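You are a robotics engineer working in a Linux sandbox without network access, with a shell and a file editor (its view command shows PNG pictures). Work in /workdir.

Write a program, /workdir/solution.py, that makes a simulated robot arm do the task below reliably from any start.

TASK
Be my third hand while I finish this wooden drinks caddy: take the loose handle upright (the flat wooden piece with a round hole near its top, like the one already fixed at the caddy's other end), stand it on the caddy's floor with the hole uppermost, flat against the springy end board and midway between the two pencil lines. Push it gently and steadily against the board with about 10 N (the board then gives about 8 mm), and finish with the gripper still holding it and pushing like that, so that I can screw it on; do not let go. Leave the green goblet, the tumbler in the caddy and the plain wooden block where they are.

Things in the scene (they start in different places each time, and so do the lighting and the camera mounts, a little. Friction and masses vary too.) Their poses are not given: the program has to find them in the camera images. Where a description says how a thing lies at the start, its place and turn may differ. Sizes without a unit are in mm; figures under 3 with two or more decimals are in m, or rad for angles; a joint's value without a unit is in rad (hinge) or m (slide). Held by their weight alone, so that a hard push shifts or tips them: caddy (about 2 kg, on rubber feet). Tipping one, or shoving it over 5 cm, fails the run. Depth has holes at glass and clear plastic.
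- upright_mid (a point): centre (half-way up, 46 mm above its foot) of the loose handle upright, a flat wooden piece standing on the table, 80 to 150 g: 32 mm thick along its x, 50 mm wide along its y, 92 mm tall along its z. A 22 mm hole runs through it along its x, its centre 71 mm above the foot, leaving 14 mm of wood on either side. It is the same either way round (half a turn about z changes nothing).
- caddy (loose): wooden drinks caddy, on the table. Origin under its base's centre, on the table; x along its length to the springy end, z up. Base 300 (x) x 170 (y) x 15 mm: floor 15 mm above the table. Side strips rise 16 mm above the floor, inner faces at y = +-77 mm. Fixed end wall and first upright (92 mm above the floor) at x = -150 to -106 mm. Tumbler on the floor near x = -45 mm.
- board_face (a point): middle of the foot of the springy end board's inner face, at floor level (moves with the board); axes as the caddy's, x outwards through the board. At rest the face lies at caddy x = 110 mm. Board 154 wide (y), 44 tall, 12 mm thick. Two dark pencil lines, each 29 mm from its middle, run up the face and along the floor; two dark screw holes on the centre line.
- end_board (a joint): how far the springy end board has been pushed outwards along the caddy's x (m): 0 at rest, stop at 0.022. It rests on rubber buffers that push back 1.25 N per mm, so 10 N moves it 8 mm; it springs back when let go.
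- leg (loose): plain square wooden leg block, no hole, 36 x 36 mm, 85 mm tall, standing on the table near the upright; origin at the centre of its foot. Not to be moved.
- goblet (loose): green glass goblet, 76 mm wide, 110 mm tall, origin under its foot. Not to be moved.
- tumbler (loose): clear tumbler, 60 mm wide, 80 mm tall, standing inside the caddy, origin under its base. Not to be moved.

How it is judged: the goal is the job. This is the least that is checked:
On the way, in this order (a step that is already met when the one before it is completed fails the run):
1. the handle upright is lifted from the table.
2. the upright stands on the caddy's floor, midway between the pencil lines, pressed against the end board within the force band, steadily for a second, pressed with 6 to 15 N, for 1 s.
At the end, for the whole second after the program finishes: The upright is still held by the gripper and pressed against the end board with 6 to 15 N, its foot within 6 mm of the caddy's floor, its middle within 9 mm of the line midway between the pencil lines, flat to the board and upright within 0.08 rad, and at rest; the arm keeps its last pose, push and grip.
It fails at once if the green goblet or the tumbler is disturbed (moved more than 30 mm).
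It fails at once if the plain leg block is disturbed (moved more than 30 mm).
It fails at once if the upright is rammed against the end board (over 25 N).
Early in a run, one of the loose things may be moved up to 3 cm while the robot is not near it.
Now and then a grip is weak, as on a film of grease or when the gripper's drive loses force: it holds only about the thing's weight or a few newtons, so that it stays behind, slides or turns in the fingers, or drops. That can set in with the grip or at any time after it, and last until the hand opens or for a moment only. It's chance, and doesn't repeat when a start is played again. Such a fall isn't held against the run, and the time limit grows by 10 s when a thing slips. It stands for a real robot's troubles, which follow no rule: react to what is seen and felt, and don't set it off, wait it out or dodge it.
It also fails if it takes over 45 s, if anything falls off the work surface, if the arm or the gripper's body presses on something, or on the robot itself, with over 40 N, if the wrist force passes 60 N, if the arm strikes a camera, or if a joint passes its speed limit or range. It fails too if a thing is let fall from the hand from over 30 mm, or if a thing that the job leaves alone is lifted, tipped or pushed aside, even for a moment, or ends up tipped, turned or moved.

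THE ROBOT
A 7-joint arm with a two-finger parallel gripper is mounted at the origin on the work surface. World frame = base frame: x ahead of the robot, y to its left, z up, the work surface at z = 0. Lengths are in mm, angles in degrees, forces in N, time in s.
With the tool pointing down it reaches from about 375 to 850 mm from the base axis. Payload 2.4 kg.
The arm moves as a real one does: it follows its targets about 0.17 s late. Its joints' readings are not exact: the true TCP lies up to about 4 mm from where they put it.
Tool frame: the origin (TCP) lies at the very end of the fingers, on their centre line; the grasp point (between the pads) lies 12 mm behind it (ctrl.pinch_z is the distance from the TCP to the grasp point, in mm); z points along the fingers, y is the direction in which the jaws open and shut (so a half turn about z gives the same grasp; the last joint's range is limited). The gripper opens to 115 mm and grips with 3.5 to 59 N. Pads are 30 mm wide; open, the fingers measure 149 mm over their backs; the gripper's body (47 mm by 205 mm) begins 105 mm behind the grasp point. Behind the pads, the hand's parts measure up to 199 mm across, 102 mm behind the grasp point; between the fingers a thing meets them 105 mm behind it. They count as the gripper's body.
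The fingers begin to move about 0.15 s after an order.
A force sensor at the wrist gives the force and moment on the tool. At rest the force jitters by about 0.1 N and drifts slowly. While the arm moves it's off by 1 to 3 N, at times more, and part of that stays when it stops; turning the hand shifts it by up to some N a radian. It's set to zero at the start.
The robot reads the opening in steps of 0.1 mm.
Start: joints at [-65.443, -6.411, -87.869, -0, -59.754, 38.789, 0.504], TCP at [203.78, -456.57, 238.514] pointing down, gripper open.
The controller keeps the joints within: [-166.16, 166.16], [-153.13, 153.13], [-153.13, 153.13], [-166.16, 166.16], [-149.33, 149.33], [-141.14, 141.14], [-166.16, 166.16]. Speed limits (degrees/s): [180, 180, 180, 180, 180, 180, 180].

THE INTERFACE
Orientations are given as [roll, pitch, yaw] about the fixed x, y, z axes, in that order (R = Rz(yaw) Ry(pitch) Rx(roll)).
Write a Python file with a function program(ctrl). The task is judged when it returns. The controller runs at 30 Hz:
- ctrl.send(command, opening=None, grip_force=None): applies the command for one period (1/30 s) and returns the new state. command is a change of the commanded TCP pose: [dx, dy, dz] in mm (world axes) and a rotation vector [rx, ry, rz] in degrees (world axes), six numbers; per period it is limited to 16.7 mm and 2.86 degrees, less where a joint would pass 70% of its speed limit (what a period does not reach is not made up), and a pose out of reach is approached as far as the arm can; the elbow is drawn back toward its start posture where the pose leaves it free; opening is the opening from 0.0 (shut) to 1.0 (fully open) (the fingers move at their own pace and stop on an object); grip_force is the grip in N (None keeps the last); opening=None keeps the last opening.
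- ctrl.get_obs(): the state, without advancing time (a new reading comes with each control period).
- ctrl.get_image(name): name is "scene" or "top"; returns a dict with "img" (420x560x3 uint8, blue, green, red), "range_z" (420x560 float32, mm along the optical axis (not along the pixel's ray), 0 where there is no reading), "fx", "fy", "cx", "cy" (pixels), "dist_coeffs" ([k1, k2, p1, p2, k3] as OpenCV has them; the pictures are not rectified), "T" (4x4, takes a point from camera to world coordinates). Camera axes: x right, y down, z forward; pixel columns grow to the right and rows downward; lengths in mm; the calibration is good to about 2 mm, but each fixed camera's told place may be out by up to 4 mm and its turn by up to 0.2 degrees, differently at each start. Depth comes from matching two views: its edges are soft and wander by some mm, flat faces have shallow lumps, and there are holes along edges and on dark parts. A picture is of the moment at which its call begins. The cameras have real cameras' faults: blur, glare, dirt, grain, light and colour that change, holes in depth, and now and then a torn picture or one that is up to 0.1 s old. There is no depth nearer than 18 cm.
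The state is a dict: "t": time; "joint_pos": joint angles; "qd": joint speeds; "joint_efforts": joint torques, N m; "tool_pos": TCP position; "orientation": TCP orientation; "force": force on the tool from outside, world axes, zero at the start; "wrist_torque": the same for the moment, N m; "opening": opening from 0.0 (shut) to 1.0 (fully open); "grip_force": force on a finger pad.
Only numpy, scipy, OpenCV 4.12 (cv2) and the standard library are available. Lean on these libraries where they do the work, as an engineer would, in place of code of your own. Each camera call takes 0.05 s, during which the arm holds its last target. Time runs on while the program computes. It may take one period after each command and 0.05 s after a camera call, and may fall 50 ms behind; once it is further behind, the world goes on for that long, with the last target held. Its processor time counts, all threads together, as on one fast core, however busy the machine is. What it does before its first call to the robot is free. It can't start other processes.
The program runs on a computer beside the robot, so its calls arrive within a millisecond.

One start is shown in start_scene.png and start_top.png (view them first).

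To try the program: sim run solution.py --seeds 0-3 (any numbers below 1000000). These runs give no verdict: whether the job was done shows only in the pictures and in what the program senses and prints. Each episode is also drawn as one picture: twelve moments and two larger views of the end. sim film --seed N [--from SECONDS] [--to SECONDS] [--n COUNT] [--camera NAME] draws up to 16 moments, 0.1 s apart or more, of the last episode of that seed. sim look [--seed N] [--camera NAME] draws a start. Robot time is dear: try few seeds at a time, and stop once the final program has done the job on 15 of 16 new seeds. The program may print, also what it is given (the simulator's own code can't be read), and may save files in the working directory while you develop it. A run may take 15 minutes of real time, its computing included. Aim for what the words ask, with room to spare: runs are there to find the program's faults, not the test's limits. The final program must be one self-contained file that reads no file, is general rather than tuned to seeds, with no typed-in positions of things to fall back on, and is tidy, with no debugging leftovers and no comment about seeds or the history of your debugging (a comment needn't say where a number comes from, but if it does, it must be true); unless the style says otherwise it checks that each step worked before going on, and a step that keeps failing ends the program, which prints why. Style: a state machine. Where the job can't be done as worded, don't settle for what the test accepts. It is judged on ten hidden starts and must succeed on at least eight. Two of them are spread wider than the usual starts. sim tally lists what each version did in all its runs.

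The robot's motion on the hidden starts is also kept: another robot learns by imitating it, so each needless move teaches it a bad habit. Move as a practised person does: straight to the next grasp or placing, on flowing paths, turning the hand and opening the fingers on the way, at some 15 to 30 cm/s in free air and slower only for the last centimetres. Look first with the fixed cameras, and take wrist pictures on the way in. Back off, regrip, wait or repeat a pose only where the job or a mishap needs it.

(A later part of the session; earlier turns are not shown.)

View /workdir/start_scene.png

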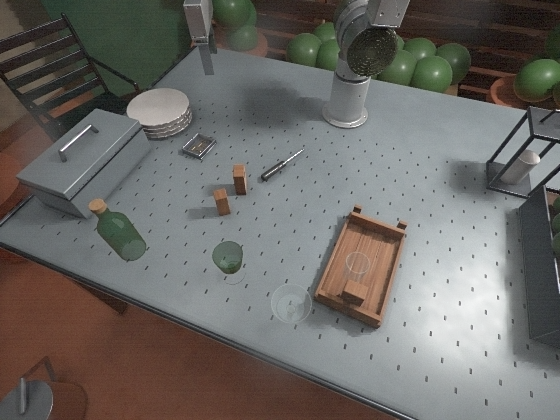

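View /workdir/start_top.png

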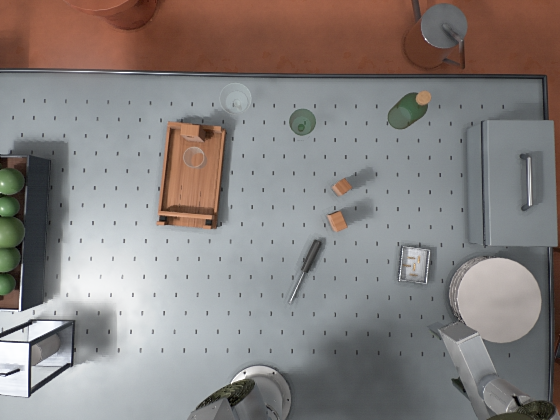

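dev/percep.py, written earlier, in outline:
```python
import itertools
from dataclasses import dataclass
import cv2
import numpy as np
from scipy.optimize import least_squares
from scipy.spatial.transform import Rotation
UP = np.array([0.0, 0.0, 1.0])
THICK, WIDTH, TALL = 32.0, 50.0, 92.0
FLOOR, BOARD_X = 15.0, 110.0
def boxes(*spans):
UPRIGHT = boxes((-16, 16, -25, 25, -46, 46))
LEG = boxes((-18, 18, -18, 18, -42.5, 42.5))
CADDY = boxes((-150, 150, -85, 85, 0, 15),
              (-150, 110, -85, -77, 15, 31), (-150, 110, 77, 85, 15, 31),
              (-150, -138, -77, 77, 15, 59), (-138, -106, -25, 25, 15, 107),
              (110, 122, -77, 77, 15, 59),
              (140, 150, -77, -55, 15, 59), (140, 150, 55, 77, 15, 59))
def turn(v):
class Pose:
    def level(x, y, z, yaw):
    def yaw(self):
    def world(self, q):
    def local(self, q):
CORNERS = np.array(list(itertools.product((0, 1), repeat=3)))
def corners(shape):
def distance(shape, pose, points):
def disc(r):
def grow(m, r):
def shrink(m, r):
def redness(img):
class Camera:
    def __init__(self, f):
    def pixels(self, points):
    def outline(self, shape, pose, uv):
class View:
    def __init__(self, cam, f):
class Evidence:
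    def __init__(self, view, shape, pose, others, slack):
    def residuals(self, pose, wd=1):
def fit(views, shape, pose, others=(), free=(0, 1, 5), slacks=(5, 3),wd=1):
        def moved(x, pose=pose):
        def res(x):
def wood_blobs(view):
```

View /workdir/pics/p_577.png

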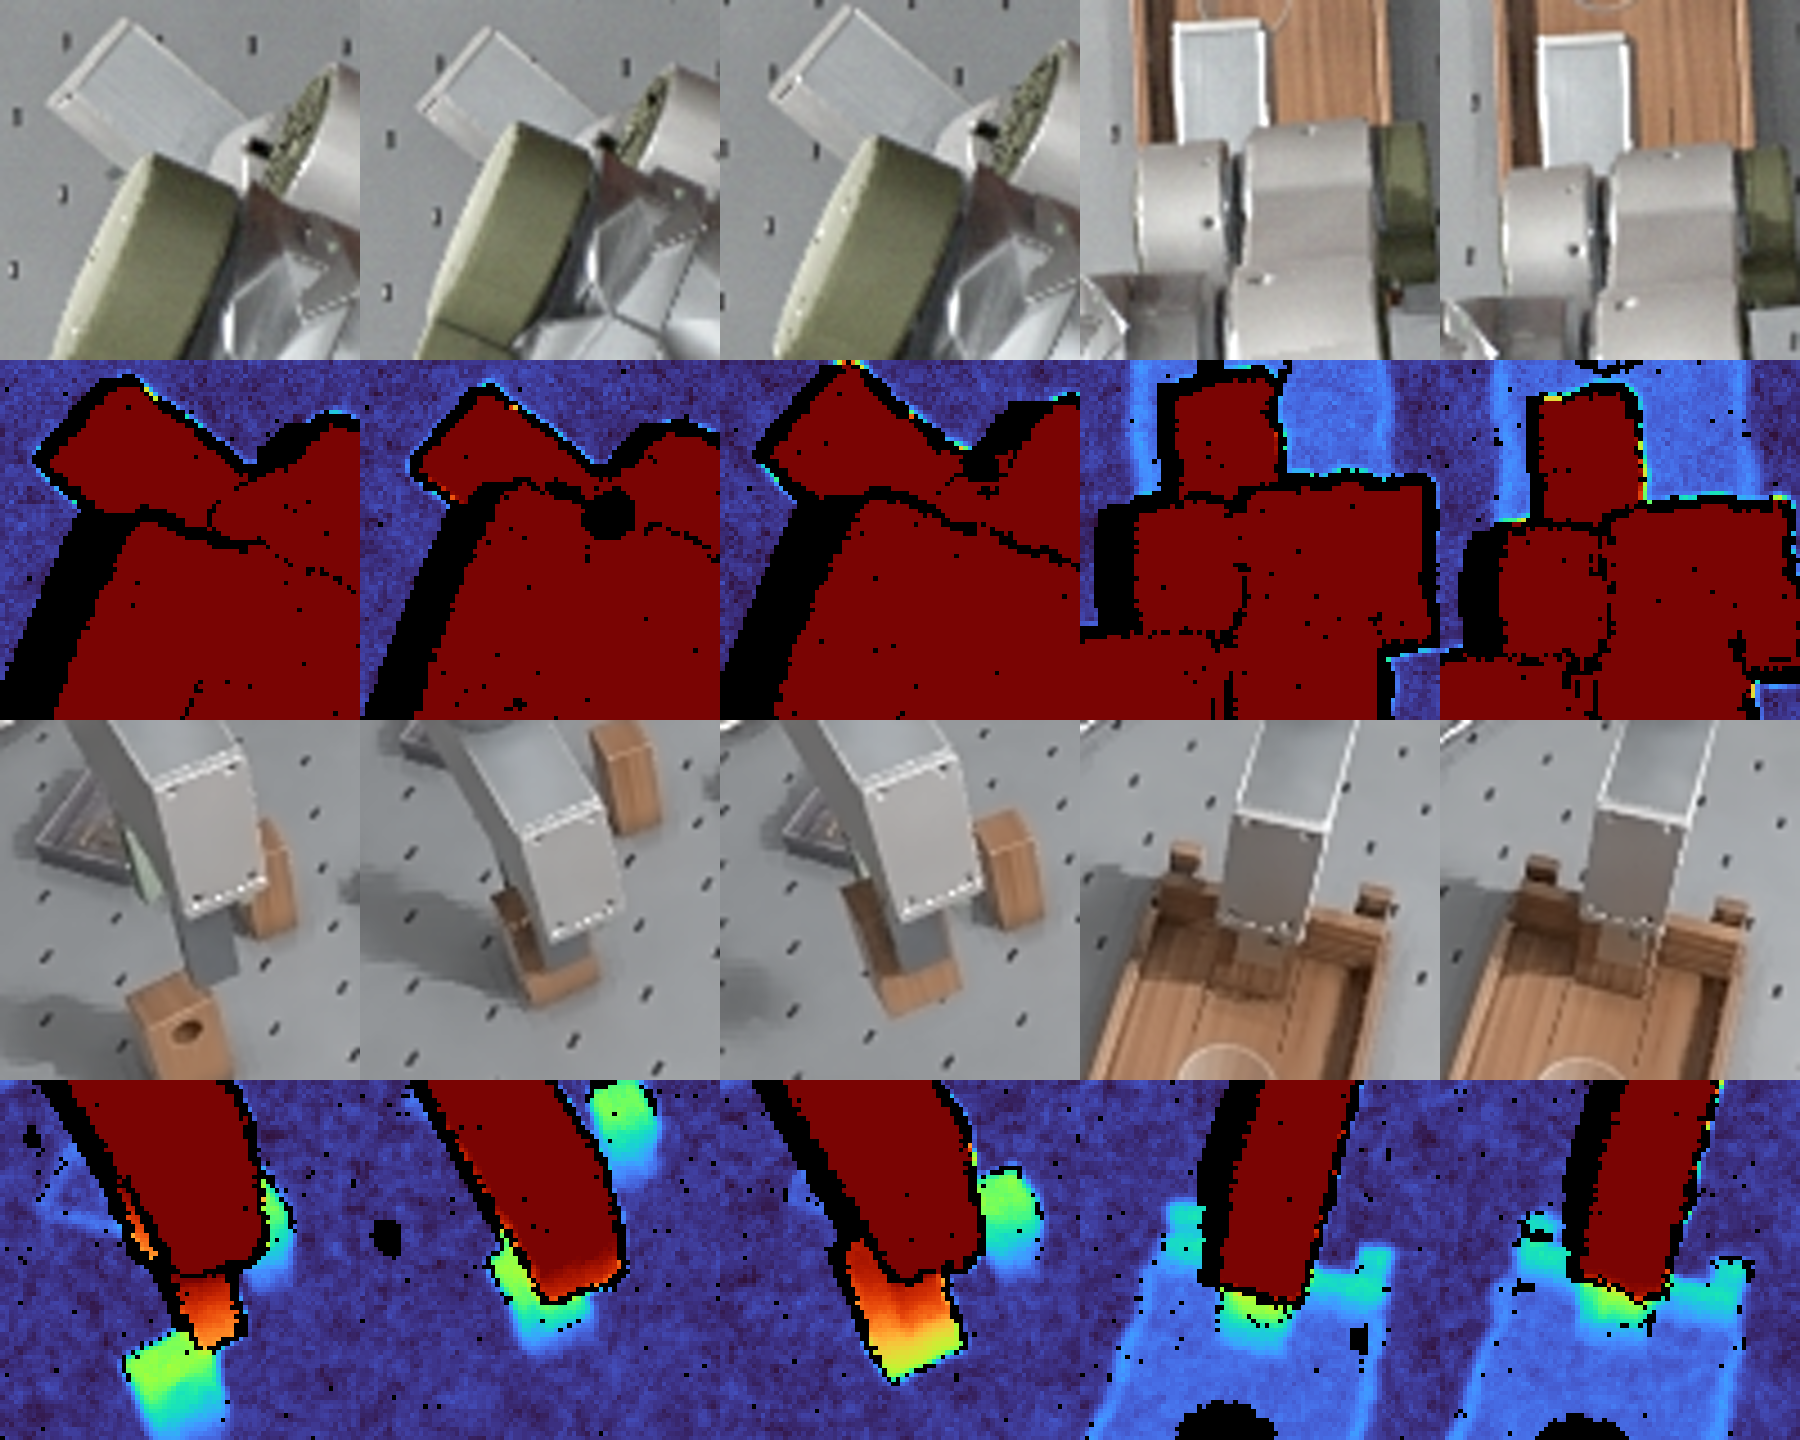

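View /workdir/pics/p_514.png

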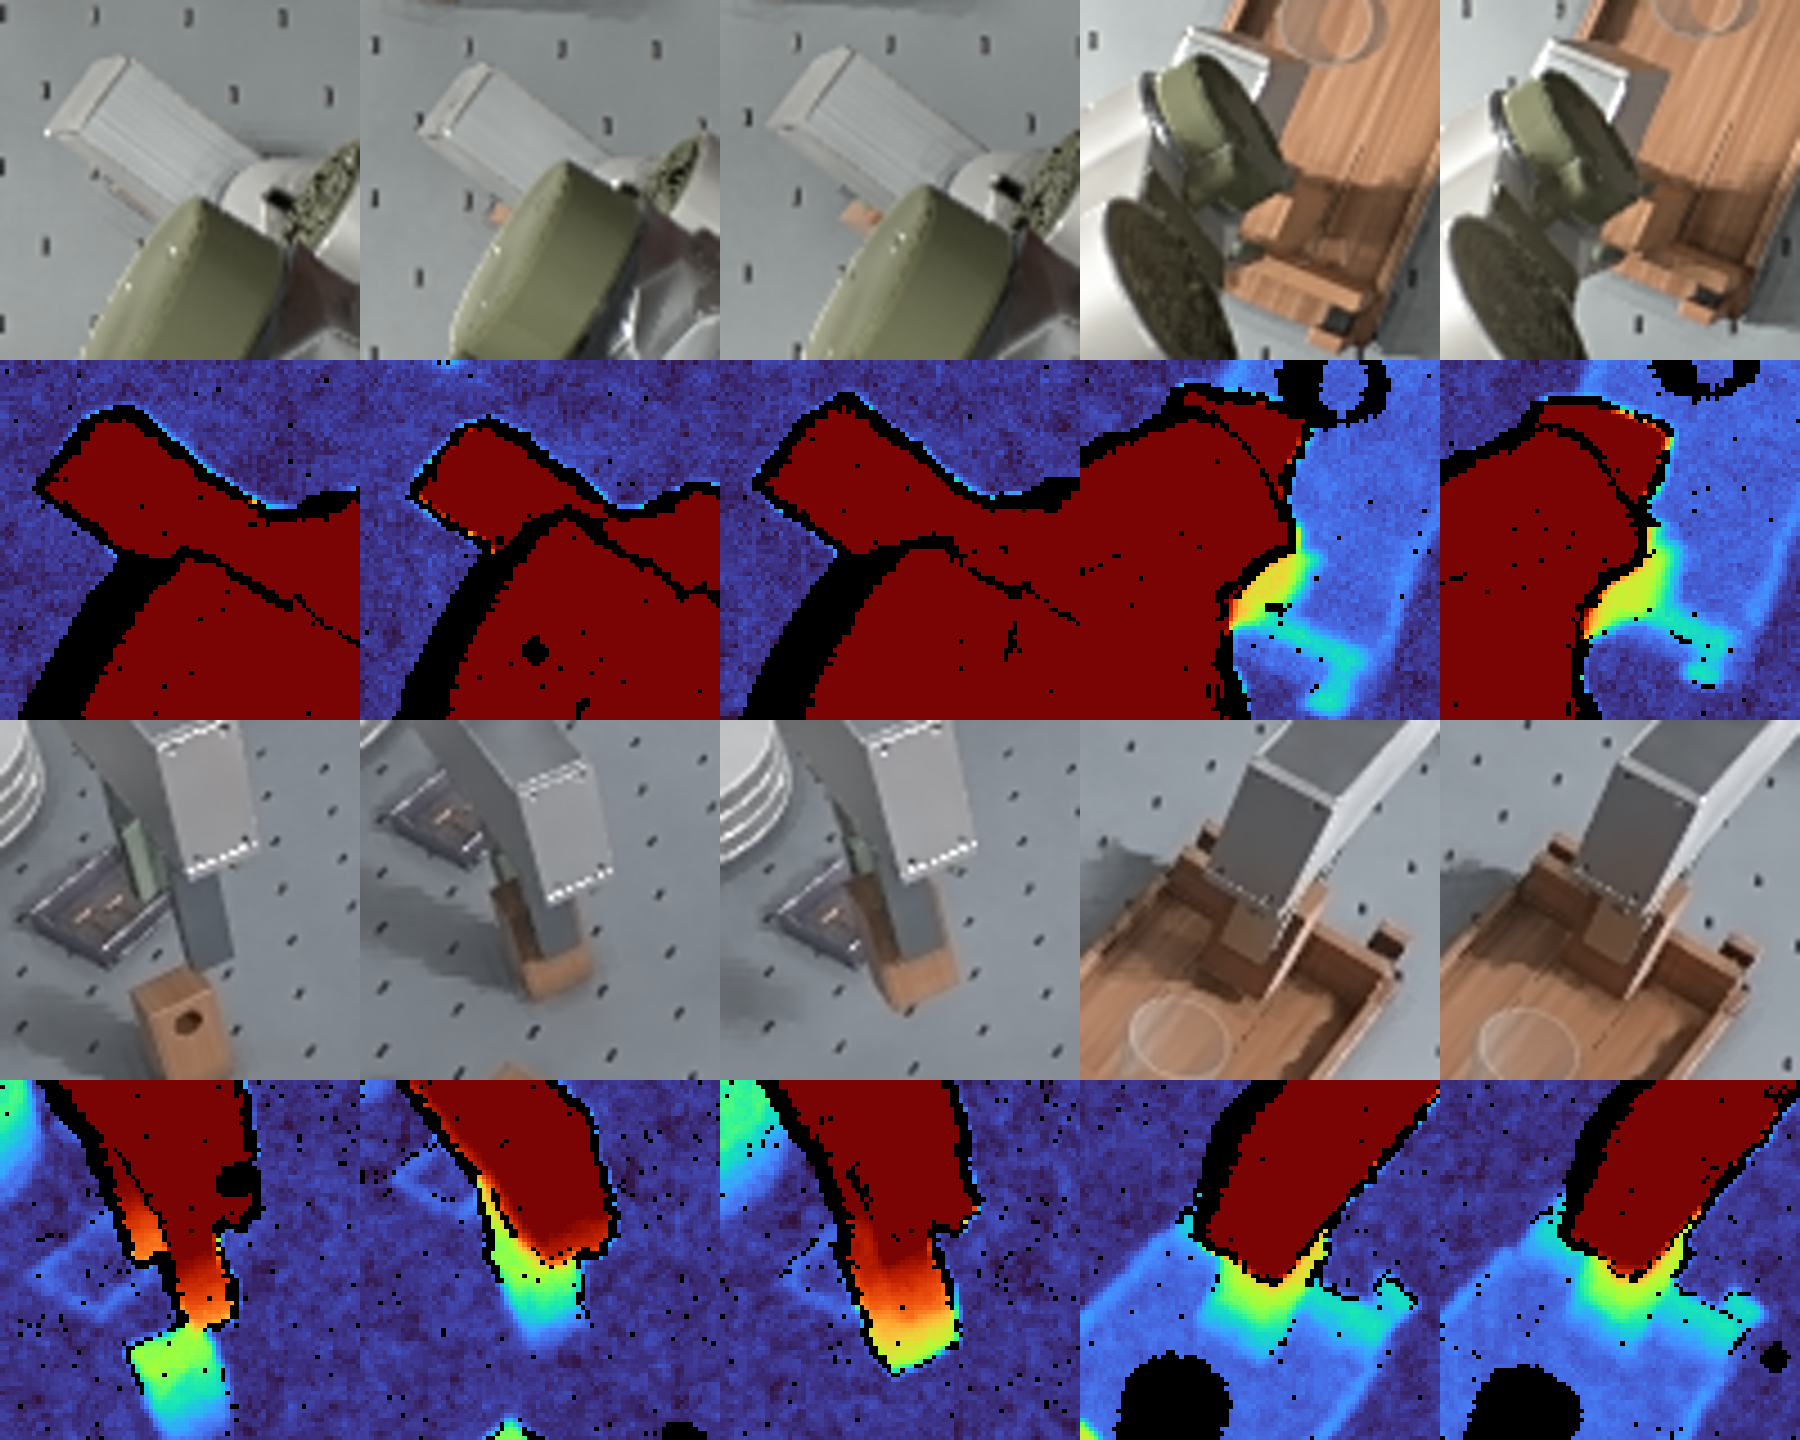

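```bash
cd /workdir; cat > dev/t2.py <<'E'
import sys,pickle,time;sys.path.insert(0,'dev')
from percep import *
np.set_printoptions(precision=1,suppress=True)
def cast(cam,shape,pose,rays):
    o=pose.local(cam.pose.p);inv=1/(rays.reshape(-1,3)@pose.R+1e-12).T
    a=(shape[:,:,0]-o)[:,:,None]*inv;b=(shape[:,:,1]-o)[:,:,None]*inv
    n,f=np.minimum(a,b).max(1),np.maximum(a,b).min(1)
    return n.reshape(-1,*rays.shape[:2]),f.reshape(-1,*rays.shape[:2])
def dfit(V,pose,others,hand,sig,free=(0,1),show=None):
    cam=V.cam;px=cam.pixels(pose.world(corners(UPRIGHT)[0]));lo=(px.min(0)-9).astype(int);hi=(px.max(0)+10).astype(int)
    roi=np.s_[lo[1]:hi[1],lo[0]:hi[0]];rays=cam.rays[roi];D=V.depth[roi];uv=cam.uv[roi].reshape(-1,2)
    bg=-cam.pose.p[2]/rays[...,2]
    for s,p in others:
        n,f=cast(cam,s,p,rays);bg=np.minimum(bg,np.where(n<f,n,np.inf).min(0))
    ok=(D>0)&(cam.outline(UPRIGHT,pose,uv).reshape(D.shape)<5)
    zc=cam.pose.local(pose.world(corners(UPRIGHT)[0]))[:,2]
    ok&=~grow((D>0)&(D<zc.min()-30),3)
    if hand:
        n,f=cast(cam,*hand,rays);h=np.where(n<f,n,np.inf).min(0);n,f=cast(cam,UPRIGHT,pose,rays)
        ok&=~grow(h<np.minimum(bg,np.where(n<f,n,np.inf)[0]),2)
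    def P(x):
        d=np.zeros(3);d[list(free)]=x;return Pose(pose.world(d),pose.R)
    def ren(p):
        n,f=cast(cam,UPRIGHT,p,rays);c=np.clip(.5-cam.outline(UPRIGHT,p,uv),0,1).reshape(D.shape)
        fg=np.minimum(np.clip(np.minimum(n,f)[0],zc.min()-15,zc.max()+15),bg)
        return cv2.GaussianBlur(c*fg+(1-c)*bg,(0,0),sig)
    r=least_squares(lambda x:np.r_[(ren(P(x))-D)[ok]/5,x/30],np.zeros(len(free)),loss='soft_l1',x_scale=5.,ftol=1e-3)
    if show is not None:
        im=np.hstack([np.clip((a-zc.min()+20)*1.2,0,255) for a in(D,ren(P(r.x)))]+[np.clip(128+5*(ren(P(r.x))-D),0,255)*ok]).astype(np.uint8)
        show.append(cv2.resize(cv2.applyColorMap(im,cv2.COLORMAP_TURBO),(720,280),interpolation=0))
    return P(r.x),np.sqrt(np.mean(r.fun**2)),ok.sum()
def caddy(V):
    B=wood_blobs(V[0]);x,y,a,b,yaw=rect(B[0]);c=Pose.level(x,y,0,yaw)
    if c.local(B[0][B[0][:,2]>85])[:,0].mean()>0:c=Pose.level(x,y,0,yaw+np.pi)
    return [fit([v],CADDY,c,wd=0)[0] for v in V]
if __name__=='__main__':
  for s in range(8):
    d=pickle.load(open('data/s%d.pkl'%s,'rb'));cams={n:Camera(d[n][0]) for n in('top','scene')}
    V={n:[View(cams[n],f) for f in d[n]] for n in cams};C=caddy([V[n][0] for n in cams])
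    for n,c in zip(cams,C):
        u=Pose(c.world([-122,0,61]),c.R);o=[(np.delete(CADDY,4,0),c)]
        print(s,n,[np.round(dfit(V[n][0],u,o,None,g)[1],2).item() for g in(.8,1.2,1.6,2)],[c.local(dfit(v,u,o,None,1.3)[0].p)[:2]+[122,0] for v in V[n]])
  sh=[]
  for fn in('p_577','p_514'):
    d=pickle.load(open('data/%s.pkl'%fn,'rb'));F=d['frames'][0][2];cams={n:Camera(F[n]) for n in F};c=caddy([View(cams[n],F[n]) for n in F])[1]
    for tag,o,F in d['frames'][3:]:
        T=Pose(o['tool_pos'],Rotation.from_euler('xyz',o['orientation'],degrees=True).as_matrix());g=o['opening']*115/2
        hand=boxes((-16,16,g,g+17,-117,0),(-16,16,-g-17,-g,-117,0),(-27,27,-103,103,-200,-114))
        u=Pose.level(*(T.p-UP*8),T.yaw+np.pi/2);V=View(cams['scene'],F['scene']);t=time.process_time()
        p,e,k=dfit(V,u,[(CADDY,c)],(hand,T),1.3,(0,1,2),sh)
        print(fn,tag,u.local(p.p),round(e,2),k,'in caddy',c.local(p.p),round(time.process_time()-t,3), u.local(fit([V],UPRIGHT,u,[(hand,T)],wd=0)[0].p))
  cv2.imwrite('pics/dfit.png',np.hstack([np.vstack(sh[:5]),np.vstack(sh[5:])]))
E
OMP_NUM_THREADS=1 python3 dev/t2.py
```

View /workdir/pics/dfit.png

```text
0 top [1.41, 1.26, 1.41, 1.71] [array([-0.2,  1.6]), array([0.3, 0.5]), array([-0.8, -0.1])]
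0 scene [0.99, 1.15, 1.44, 1.79] [array([-0. , -0.4]), array([-0.8, -1.1]), array([ 0.1, -0.9])]
1 top [1.11, 1.0, 1.2, 1.57] [array([-2.7,  1.3]), array([-1.9,  1.8]), array([-0.4, -0.8])]
1 scene [1.15, 1.25, 1.5, 1.79] [array([-0.3,  0.8]), array([-0.5,  1. ]), array([0.4, 0.9])]
2 top [1.25, 1.09, 1.23, 1.57] [array([0.5, 0. ]), array([ 0.7, -0.6]), array([-0.3, -0. ])]
2 scene [1.07, 1.2, 1.46, 1.77] [array([ 0.5, -2.1]), array([ 1. , -1.7]), array([ 1. , -1.4])]
3 top [1.83, 1.6, 1.6, 1.8] [array([0.5, 1.1]), array([1.3, 1.6]), array([2.1, 2.1])]
3 scene [1.47, 1.57, 1.8, 2.08] [array([-0.8, -1.1]), array([-0.1, -0.4]), array([-0.2, -1.1])]
4 top [1.32, 1.15, 1.34, 1.71] [array([-0.4,  1. ]), array([-1.6,  1.5]), array([-2.2,  1.2])]
4 scene [1.4, 1.61, 1.87, 2.17] [array([-1.3, -2.1]), array([-1.1, -1.5]), array([-1.5, -1.5])]
5 top [1.38, 1.27, 1.41, 1.74] [array([-0.5,  1.1]), array([-2.8,  0.2]), array([-1.1,  3. ])]
5 scene [1.03, 1.29, 1.65, 2.02] [array([-0.1, -0.4]), array([ 0.8, -0.1]), array([ 0.6, -0.7])]
6 top [1.3, 1.12, 1.25, 1.54] [array([-0.3,  1.5]), array([ 0. , -0.6]), array([1.8, 0.1])]
6 scene [1.44, 1.59, 1.84, 2.17] [array([-1.9, -1.6]), array([-1.6, -1. ]), array([-1.7, -1.6])]
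7 top [1.47, 1.17, 1.13, 1.36] [array([-2.7,  1.7]), array([-1.6,  2.3]), array([-2.2,  1.8])]
7 scene [1.11, 1.35, 1.67, 2.03] [array([ 0. , -1.5]), array([-0.6, -0.9]), array([-0.9, -1.3])]
p_577 closed [-3.   2.3  2.8] 1.21 430 in caddy [-11.  307.4  48.6] 0.019 [-3.3  0.4  0. ]
p_577 lifted [-6.8  4.4  5.1] 2.2 461 in caddy [-14.5 305.7 146.7] 0.018 [-2.2  0.   0. ]
p_577 over [0.2 1.2 1.5] 1.65 392 in caddy [ 75.4   1.4 144.8] 0.017 [-79.9  -1.8   0. ]
p_577 lowered [ 1.5  1.2 -4.6] 1.0 352 in caddy [76.8  1.  67.6] 0.011 [-50.  -14.7   0. ]
p_577 end [ 1.3  0.7 -4.7] 0.9 358 in caddy [97.5  0.4 55.9] 0.015 [-58.7 -11.4   0. ]
p_514 closed [ 0.8 -0.1  9.6] 1.02 474 in caddy [-178.7  499.3   55.7] 0.014 [ 0.4 -1.2  0. ]
p_514 lifted [-2.5  4.2  4.9] 2.58 509 in caddy [-183.2  496.9  146.5] 0.02 [ 1.9 -1.2  0. ]
p_514 over [2.1 1.6 3.3] 2.07 539 in caddy [ 74.7  -1.  145.4] 0.018 [-72.7  -5.7   0. ]
p_514 lowered [ 2.4  2.2 -3.1] 1.13 499 in caddy [75.  -0.8 69.2] 0.014 [-37.8 -23.    0. ]
p_514 end [ 4.4  2.1 -7.8] 1.52 504 in caddy [100.5  -1.7  54.6] 0.015 [-48.8 -14.1   0. ]
```

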